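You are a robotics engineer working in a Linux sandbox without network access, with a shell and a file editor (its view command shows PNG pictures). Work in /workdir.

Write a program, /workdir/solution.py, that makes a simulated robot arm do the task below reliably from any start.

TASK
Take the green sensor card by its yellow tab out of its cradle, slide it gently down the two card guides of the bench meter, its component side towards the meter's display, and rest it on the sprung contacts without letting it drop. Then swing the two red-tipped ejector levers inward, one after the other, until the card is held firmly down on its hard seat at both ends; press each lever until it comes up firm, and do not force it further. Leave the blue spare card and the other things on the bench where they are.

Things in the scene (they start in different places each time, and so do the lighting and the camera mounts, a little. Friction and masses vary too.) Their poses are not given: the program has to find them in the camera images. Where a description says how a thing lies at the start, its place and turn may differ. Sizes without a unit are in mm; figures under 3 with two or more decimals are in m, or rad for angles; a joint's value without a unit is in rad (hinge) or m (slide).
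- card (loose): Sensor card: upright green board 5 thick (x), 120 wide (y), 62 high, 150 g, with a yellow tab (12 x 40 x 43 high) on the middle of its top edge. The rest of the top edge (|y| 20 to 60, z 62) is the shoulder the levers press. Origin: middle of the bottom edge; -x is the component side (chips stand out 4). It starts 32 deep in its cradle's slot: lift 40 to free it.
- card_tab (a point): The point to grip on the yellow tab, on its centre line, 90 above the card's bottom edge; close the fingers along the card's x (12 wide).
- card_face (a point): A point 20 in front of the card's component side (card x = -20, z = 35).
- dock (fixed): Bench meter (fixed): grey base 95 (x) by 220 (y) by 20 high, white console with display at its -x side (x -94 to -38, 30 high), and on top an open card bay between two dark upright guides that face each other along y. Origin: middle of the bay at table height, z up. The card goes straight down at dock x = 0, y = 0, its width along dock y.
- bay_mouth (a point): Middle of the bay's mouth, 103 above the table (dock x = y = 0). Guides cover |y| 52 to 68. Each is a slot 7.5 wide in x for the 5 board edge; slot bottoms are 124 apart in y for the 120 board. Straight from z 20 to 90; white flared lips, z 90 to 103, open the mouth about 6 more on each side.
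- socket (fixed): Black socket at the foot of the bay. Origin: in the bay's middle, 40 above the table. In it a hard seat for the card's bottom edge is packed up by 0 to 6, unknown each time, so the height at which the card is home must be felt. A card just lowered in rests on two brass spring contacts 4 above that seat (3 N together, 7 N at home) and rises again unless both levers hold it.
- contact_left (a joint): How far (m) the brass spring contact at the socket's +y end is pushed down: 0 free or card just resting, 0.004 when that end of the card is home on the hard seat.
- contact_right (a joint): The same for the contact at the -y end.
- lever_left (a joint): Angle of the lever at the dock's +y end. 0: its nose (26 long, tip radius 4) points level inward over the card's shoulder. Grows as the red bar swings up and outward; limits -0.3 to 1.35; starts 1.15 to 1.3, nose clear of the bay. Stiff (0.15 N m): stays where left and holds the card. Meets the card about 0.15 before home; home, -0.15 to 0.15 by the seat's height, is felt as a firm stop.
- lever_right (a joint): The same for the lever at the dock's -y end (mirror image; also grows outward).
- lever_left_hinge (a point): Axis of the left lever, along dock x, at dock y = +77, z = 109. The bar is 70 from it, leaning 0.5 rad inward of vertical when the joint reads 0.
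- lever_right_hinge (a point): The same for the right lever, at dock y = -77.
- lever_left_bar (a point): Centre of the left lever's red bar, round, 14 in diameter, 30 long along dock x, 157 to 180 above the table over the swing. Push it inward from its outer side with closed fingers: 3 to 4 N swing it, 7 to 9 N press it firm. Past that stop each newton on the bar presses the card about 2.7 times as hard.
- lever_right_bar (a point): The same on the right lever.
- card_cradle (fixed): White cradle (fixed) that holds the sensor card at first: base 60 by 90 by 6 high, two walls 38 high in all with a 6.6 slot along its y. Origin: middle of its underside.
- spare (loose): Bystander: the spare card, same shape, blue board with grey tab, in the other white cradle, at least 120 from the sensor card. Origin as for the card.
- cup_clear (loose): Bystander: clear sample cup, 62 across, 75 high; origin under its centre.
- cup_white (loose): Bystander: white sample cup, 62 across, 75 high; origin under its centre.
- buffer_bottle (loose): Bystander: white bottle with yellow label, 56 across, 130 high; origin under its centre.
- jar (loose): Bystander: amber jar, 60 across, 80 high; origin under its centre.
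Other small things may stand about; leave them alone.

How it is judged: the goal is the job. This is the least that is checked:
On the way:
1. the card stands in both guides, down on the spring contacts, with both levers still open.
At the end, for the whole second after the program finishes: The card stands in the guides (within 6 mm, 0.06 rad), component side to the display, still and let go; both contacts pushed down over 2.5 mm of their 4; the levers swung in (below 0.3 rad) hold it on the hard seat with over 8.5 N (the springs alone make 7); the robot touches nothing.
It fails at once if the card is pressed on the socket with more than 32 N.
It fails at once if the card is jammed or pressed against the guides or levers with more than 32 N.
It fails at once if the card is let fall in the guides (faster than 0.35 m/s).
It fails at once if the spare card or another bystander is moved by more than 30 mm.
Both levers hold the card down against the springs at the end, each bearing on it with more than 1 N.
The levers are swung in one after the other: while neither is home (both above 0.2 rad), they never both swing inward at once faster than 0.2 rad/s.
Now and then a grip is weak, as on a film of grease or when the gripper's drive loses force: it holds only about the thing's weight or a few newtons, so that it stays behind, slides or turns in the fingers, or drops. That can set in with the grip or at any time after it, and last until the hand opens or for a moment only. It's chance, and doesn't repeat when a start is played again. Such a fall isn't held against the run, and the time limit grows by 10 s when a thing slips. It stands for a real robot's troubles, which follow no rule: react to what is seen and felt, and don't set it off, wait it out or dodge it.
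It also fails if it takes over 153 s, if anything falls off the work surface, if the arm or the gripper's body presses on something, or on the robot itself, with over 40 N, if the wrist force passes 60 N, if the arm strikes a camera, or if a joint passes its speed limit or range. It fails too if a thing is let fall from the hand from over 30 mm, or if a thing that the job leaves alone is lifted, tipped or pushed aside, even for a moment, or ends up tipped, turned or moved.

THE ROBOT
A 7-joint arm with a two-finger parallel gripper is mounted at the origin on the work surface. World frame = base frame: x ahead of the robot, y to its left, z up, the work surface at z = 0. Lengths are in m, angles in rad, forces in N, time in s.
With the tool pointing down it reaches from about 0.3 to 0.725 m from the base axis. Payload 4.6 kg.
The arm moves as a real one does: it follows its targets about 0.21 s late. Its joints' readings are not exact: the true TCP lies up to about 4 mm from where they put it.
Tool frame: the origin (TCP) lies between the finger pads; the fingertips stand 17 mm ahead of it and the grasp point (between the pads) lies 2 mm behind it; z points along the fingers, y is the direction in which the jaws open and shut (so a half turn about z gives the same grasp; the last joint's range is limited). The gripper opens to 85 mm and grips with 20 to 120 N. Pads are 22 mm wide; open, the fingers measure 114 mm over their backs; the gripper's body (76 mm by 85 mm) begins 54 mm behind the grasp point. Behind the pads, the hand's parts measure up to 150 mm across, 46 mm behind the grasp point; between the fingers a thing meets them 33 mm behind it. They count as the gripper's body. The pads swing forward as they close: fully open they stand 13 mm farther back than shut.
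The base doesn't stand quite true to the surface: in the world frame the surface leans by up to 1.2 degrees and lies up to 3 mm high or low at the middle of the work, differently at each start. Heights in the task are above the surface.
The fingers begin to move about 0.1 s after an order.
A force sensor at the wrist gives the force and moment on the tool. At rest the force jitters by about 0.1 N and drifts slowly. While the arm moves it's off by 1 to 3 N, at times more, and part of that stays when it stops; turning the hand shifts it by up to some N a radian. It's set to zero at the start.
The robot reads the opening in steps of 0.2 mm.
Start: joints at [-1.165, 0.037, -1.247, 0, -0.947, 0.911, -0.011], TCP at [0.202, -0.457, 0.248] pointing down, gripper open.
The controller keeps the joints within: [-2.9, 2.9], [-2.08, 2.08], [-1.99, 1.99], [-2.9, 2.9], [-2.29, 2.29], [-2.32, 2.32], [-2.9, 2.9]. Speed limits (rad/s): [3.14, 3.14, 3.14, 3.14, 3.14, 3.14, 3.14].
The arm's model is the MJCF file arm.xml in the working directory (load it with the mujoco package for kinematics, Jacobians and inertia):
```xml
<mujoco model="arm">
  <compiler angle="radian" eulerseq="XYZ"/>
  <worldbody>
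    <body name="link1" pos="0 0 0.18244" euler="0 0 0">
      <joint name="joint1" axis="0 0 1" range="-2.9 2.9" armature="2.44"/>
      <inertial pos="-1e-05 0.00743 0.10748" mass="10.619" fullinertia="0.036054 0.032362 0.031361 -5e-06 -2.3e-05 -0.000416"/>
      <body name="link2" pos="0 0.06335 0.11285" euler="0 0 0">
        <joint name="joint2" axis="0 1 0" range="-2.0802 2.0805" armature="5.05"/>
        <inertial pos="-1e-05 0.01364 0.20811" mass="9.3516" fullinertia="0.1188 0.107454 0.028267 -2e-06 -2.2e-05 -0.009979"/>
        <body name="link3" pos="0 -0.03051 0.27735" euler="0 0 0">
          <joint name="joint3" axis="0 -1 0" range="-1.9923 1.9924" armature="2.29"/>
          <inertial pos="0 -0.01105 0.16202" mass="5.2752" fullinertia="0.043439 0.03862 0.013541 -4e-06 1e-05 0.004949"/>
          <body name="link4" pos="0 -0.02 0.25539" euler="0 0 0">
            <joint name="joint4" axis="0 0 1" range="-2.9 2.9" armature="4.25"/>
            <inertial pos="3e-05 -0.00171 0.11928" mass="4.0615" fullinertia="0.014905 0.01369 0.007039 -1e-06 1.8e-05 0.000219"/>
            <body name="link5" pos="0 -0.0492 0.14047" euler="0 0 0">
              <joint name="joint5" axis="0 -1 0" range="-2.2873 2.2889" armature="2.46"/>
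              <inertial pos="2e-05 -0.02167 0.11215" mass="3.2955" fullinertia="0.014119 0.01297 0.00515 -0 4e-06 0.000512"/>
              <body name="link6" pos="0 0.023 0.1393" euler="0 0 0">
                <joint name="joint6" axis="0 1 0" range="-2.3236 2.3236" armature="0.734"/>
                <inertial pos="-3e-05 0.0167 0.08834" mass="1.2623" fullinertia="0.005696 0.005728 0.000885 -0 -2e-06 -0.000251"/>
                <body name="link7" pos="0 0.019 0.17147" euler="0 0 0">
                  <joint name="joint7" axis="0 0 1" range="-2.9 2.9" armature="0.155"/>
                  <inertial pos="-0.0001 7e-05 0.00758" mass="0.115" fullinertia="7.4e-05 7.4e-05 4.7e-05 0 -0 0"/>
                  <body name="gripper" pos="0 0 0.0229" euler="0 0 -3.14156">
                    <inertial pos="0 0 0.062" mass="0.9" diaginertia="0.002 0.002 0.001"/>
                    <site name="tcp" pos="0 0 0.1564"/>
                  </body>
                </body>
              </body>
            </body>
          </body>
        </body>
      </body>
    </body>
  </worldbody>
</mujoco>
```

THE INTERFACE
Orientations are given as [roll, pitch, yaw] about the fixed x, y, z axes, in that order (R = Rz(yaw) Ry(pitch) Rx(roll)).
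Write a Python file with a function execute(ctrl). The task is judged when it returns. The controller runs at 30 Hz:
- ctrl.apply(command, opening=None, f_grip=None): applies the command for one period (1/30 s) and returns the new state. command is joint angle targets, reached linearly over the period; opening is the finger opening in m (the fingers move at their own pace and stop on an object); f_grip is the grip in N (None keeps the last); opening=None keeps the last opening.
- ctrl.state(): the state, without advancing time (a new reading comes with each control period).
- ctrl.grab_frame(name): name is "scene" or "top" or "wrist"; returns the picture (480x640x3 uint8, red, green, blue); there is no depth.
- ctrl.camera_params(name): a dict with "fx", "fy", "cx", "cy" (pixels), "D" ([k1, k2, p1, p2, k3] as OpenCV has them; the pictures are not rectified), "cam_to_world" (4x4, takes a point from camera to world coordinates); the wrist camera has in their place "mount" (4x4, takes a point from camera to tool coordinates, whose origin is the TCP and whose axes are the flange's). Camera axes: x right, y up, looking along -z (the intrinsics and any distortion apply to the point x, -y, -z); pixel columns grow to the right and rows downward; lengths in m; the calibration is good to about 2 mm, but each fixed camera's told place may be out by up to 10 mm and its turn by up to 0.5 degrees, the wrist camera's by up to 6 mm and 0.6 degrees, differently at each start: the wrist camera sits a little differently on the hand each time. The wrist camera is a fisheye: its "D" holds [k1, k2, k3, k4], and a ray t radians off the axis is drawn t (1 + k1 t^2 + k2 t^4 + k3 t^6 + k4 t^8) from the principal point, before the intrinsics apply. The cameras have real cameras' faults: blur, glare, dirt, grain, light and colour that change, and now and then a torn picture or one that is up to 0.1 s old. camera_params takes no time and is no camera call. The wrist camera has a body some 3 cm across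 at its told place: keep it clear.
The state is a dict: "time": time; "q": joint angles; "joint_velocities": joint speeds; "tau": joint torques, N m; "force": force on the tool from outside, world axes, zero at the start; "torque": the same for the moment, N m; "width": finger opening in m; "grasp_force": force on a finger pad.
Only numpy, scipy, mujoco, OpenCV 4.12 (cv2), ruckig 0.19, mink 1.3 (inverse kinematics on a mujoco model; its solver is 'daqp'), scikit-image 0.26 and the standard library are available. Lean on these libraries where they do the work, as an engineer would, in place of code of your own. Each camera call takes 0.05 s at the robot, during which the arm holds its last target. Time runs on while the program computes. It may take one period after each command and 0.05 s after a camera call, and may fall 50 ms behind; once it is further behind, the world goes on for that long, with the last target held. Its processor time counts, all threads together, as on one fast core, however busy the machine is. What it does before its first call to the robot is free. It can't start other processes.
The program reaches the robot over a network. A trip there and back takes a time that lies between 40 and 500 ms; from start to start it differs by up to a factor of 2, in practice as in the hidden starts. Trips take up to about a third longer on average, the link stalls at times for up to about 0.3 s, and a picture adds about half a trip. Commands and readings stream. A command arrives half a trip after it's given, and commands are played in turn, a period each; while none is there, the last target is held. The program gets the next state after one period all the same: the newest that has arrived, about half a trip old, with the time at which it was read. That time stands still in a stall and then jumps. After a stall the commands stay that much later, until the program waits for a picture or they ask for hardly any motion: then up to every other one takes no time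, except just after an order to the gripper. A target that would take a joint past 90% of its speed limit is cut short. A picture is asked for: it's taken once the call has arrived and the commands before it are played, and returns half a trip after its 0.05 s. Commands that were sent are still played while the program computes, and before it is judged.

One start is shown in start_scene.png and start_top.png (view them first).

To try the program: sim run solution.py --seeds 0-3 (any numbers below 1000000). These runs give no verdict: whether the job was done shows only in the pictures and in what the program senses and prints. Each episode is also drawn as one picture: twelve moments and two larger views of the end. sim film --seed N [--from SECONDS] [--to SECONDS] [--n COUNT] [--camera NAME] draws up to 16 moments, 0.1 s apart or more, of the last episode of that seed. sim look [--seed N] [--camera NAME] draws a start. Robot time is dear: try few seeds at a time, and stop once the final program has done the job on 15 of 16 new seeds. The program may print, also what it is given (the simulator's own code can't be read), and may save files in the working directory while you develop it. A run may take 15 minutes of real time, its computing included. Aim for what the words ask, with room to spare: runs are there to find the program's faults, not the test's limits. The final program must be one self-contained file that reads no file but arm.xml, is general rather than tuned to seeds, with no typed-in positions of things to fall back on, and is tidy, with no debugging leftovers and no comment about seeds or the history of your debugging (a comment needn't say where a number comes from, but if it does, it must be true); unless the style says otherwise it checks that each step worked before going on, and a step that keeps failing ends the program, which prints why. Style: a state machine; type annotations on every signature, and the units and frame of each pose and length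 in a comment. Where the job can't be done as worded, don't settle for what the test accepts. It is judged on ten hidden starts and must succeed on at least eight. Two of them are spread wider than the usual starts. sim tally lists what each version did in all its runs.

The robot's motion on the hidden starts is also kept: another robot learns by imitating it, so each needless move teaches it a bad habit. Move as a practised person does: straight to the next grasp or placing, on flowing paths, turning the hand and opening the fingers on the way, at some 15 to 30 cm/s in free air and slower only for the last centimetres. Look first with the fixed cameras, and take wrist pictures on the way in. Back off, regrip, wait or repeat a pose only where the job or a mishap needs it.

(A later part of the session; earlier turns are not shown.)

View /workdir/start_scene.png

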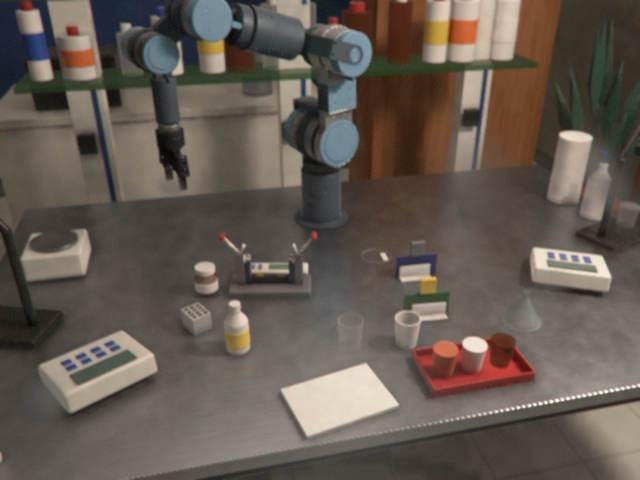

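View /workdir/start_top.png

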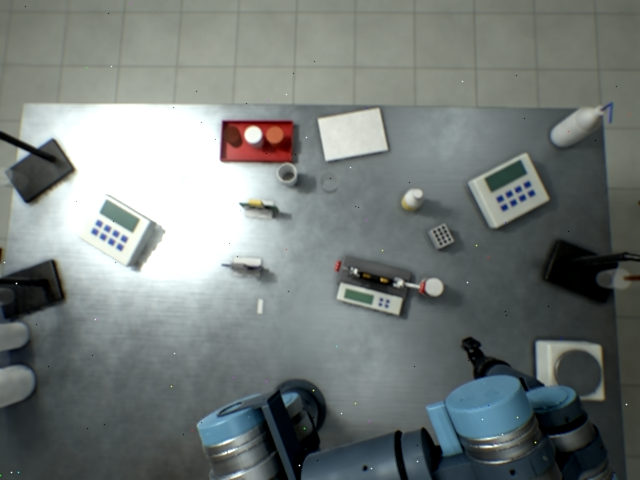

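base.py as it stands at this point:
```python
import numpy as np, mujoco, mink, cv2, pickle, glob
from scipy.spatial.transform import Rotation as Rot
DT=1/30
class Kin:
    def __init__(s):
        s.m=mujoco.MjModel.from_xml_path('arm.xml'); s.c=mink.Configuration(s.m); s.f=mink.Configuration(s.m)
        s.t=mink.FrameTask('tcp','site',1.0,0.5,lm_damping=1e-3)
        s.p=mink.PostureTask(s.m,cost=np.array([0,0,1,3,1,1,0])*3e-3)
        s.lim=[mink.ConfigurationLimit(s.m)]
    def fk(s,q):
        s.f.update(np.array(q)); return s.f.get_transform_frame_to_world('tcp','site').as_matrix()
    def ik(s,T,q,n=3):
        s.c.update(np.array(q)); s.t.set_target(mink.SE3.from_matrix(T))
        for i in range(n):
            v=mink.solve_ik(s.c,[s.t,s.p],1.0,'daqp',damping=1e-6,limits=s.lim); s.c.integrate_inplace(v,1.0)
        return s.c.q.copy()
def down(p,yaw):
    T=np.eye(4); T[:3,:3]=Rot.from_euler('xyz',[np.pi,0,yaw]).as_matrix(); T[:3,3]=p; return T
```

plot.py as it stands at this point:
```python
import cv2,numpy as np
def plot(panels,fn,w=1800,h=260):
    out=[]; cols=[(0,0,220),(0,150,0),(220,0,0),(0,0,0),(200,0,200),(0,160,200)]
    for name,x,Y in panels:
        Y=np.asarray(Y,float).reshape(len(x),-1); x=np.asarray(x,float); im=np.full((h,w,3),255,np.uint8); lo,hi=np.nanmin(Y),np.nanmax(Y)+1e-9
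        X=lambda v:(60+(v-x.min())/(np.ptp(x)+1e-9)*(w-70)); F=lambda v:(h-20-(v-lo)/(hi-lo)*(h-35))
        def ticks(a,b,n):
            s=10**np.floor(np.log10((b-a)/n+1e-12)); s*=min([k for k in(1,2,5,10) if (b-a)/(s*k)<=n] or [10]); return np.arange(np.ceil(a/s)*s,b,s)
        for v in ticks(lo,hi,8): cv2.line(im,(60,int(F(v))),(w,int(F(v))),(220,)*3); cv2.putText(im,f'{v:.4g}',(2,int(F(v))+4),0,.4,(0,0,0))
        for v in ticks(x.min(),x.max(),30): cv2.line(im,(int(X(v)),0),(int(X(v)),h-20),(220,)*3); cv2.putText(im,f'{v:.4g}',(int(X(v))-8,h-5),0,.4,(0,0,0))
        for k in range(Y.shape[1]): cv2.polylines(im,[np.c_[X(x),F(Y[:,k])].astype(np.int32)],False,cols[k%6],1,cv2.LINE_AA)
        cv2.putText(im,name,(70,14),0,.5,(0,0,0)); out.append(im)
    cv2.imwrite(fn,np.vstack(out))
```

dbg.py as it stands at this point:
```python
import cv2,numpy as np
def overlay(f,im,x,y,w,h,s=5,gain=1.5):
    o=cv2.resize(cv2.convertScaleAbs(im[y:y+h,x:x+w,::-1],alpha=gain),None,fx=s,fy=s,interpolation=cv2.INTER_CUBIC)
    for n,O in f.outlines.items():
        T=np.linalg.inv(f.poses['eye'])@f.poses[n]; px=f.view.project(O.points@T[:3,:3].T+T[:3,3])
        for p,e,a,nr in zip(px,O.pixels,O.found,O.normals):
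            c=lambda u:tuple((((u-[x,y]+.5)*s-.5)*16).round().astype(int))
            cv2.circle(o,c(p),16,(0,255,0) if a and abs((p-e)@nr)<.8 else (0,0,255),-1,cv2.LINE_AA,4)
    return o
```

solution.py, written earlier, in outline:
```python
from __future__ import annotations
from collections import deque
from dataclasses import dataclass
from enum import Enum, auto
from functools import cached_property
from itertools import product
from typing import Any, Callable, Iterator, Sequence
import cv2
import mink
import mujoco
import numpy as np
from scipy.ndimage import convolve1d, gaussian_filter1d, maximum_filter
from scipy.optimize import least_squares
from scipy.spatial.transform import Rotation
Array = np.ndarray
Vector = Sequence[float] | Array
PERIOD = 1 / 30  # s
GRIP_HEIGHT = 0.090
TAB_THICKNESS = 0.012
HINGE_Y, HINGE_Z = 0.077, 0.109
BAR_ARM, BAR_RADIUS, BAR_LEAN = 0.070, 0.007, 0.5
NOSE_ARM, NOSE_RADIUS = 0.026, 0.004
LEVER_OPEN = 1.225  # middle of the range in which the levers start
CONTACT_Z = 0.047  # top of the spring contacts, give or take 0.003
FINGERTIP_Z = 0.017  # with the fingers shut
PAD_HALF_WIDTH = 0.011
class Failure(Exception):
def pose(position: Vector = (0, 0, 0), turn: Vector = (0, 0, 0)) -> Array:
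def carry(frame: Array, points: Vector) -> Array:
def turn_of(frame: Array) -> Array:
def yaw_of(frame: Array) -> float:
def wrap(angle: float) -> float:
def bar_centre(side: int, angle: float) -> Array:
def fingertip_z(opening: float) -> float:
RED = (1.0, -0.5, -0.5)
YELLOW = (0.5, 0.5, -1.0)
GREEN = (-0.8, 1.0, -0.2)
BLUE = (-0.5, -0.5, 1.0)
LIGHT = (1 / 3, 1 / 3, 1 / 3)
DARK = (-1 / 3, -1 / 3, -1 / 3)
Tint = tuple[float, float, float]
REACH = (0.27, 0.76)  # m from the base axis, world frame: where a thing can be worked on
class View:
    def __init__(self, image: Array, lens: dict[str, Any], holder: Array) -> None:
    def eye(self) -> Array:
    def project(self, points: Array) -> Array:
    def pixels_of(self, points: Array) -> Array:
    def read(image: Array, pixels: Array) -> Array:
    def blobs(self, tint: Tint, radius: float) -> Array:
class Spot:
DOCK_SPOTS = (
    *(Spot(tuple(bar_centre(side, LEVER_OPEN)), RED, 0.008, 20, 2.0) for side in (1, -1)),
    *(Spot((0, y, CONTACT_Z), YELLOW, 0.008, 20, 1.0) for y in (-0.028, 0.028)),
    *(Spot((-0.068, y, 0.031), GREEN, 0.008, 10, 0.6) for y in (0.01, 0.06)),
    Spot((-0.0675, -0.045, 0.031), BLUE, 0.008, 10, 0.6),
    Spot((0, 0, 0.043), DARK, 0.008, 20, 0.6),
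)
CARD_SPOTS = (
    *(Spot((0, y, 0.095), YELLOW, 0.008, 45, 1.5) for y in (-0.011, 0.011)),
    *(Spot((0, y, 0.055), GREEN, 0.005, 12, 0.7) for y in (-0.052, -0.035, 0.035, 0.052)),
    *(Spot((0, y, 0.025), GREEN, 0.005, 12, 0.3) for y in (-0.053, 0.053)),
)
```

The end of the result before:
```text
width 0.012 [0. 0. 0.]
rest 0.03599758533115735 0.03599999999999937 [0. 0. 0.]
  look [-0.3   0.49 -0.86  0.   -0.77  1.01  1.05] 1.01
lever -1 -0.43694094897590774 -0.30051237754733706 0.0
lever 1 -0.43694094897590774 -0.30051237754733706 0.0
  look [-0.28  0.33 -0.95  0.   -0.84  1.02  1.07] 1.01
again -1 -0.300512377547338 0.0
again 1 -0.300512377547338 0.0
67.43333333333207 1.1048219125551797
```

```bash
cd /workdir; cat > show.py <<'E'
import sys,pickle,numpy as np
from base import Kin
from plot import plot
def load(n):
    out=[]
    with open(f'data/run_{n}.pkl','rb') as f:
        while True:
            try: out.append(pickle.load(f))
            except Exception: return out
def series(n):
    L=load(n); k=Kin(); S=[x for x in L if x[0]=='step']
    fits=[x for x in L if x[0]=='fit' and 'dock' in x[1]]
    D=fits[0][1]['dock'] if fits else np.eye(4); Di=np.linalg.inv(D)
    g=lambda key:np.array([x[3][key] for x in S])
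    return dict(t=g('time'),T=np.array([Di@k.fk(x[3]['q']) for x in S]),C=np.array([Di@k.fk(x[1]) for x in S]),F=g('force')@D[:3,:3],M=g('torque')@D[:3,:3],w=g('width'),g=g('grasp_force'),L=L,D=D)
if __name__=='__main__':
    s=series(int(sys.argv[1])); a,b=(float(sys.argv[2]),float(sys.argv[3])) if len(sys.argv)>2 else (0,1e3); m=(s['t']>=a)&(s['t']<=b); t=s['t'][m]
    plot([('xyz'[i]+' meas/cmd (dock, mm)',t,np.c_[s['T'][m,i,3],s['C'][m,i,3]]*1e3) for i in range(3)]+[('F',t,s['F'][m]),('M',t,s['M'][m]),('width mm/grasp N',t,np.c_[s['w'][m]*1e3,s['g'][m]])],'m2.png',h=240)
E
sim run dev.py --seeds 0; python show.py 0
```

View /workdir/m2.png

```text
seed 0: ran (85.01 s, 0.67 s of it while the program computed)
  peaks (forces smoothed over 0.04 s; joint_speed as a share of its limit): {'wrist_N': 28.2, 'joint_speed': 0.33}
  printed:
    log 0
    0.0 SURVEY
    dock [ 0.544 -0.163] -0.26159265358979056 0.8606866598129272 card [0.635 0.168] -0.2907963267948954 0.5819283127784729
    1.06 SIGHT_CARD
    card 0.8903911113739014 [634.578 163.68    3.346] [ 0.011  0.004 -0.299] [-0.657 -1.468  0.748  1.16   0.692  1.436] {'world': 0.0, 'tool': 0.7339449541284404, 'eye': 0.0, 'card': 0.9407407407407408}
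    5.7 GRASP
    width 0.011781 [-4.575 -1.625 11.718]
    8.53 CARRY
    11.37 SIGHT_BAY
    dock 0.9186156988143921 [ 552.385 -166.183   -3.818] [ 0.012 -0.005 -0.231] [-0.065  0.074 -0.175 -0.928 -1.478 -0.203 -0.522 -0.186  0.742 -0.891  0.845 -0.864  0.11  -0.48  -0.955  1.036 -0.346 -1.99   0.467  0.    -1.483] {'world': 0.0, 'tool': 0.5283018867924528, 'eye': 0.0, 'card': 0.6589147286821705, 'dock': 0.9783783783783784, 'contacts': 0.7872340425531915, 'left': 0.0, 'right': 0.8867924528301887}
    12.32 LOWER
    rest 0.04601982162021523 0.0438999999999996 [-1.932  0.38   2.288]
    24.06 RELEASE
    26.86 SWING_LEVER
    lever -1 -0.037708104017113005 -0.058422389731398884 9.199647280369112
    45.56 SWING_LEVER
    lever 1 -0.037708104017113005 -0.01699381830282736 8.736526258617232
    62.63 INSPECT
    again -1 -0.05056524687425611 9.180426467262953
    again 1 -0.0234223897313989 9.223519765045607
seed 0 drawn, picture: /workdir/pics/film_4_0.png
1 run
```

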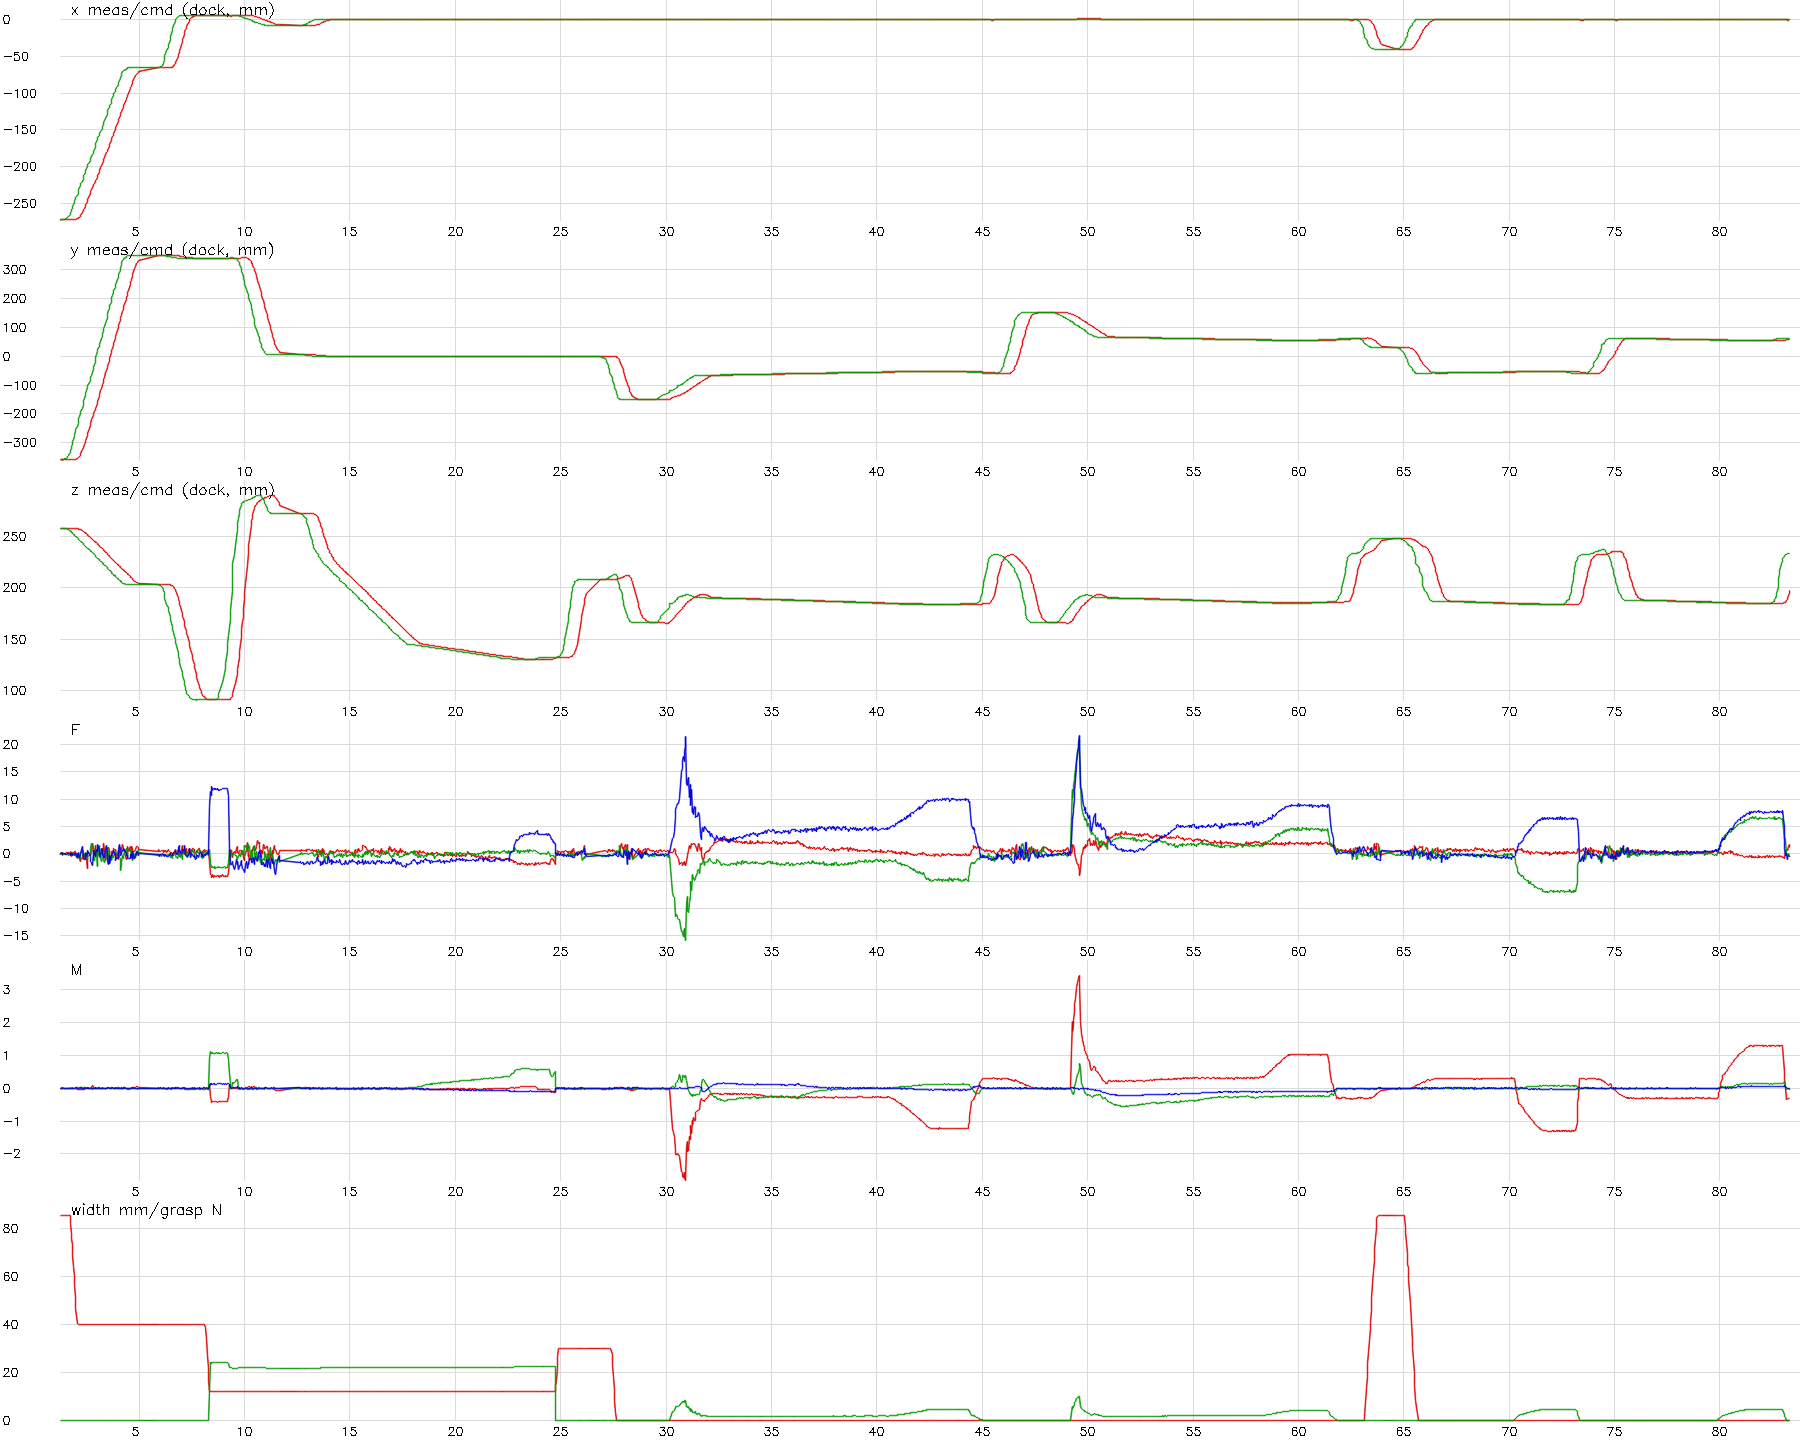

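```bash
cd /workdir; cat > ov.py <<'E'
import sys; from solution import *; from show import *; from dbg import overlay
def refit(n):
    L=load(n); k=Kin(); P=L[0][1]; out=[]
    for i,x in enumerate(L):
        if x[0]=='pic' and x[1]=='wrist':
            v=View(x[2],P['wrist'],k.fk(x[3]['q'])); out.append((v,x[2],x[3],L[i+1] if i+1<len(L) and L[i+1][0]=='fit' else None))
    return out
if __name__=='__main__':
  ims=[]
  for v,im,st,rec in refit(int(sys.argv[1])):
    if rec:
        B={n:Body(*b) for n,b in rec[4].items()}
        f=OutlineFit(v,B,CARD_PARTS+(DOCK_PARTS if 'dock' in B else CRADLE_PARTS)+hand_parts(st['width'])); ims.append(overlay(f,im,250,110,140,240,5,1.2))
    else: ims.append(cv2.resize(im[110:350,250:390,::-1],None,fx=5,fy=5,interpolation=cv2.INTER_CUBIC))
  cv2.imwrite('m.png',np.hstack(ims[:3]))
E
python ov.py 0; python - <<'E'
from show import *
s=series(0); t=s['t']
def seg(a,b): return (t>a)&(t<b)
m=seg(13,24.7); P=[('lower F vs z',-s['T'][m,2,3]*1e3,s['F'][m]),('M',-s['T'][m,2,3]*1e3,s['M'][m])]
m=seg(21,26); P.append(('z meas,cmd',t[m],np.c_[s['T'][m,2,3],s['C'][m,2,3]].clip(0,.137)*1e3))
for a,b,sd in((32,45,-1),(70,74,-1),(51,62,1),(79,83,1)):
    m=seg(a,b); tt=np.array([0,sd*np.cos(.52),np.sin(.52)]); P.append((f'lever {sd} tangential F, radial F, M/.17 vs travel',-s['T'][m,:3,3]@tt*1e3,np.c_[s['F'][m]@tt,s['F'][m]@[0,-sd*np.sin(.52),np.cos(.52)],(sd*s['M'][m,0]+.3)/.165]))
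plot(P,'m2.png',h=230)
E
```

View /workdir/pics/film_4_0.png

View /workdir/m.png

View /workdir/m2.png

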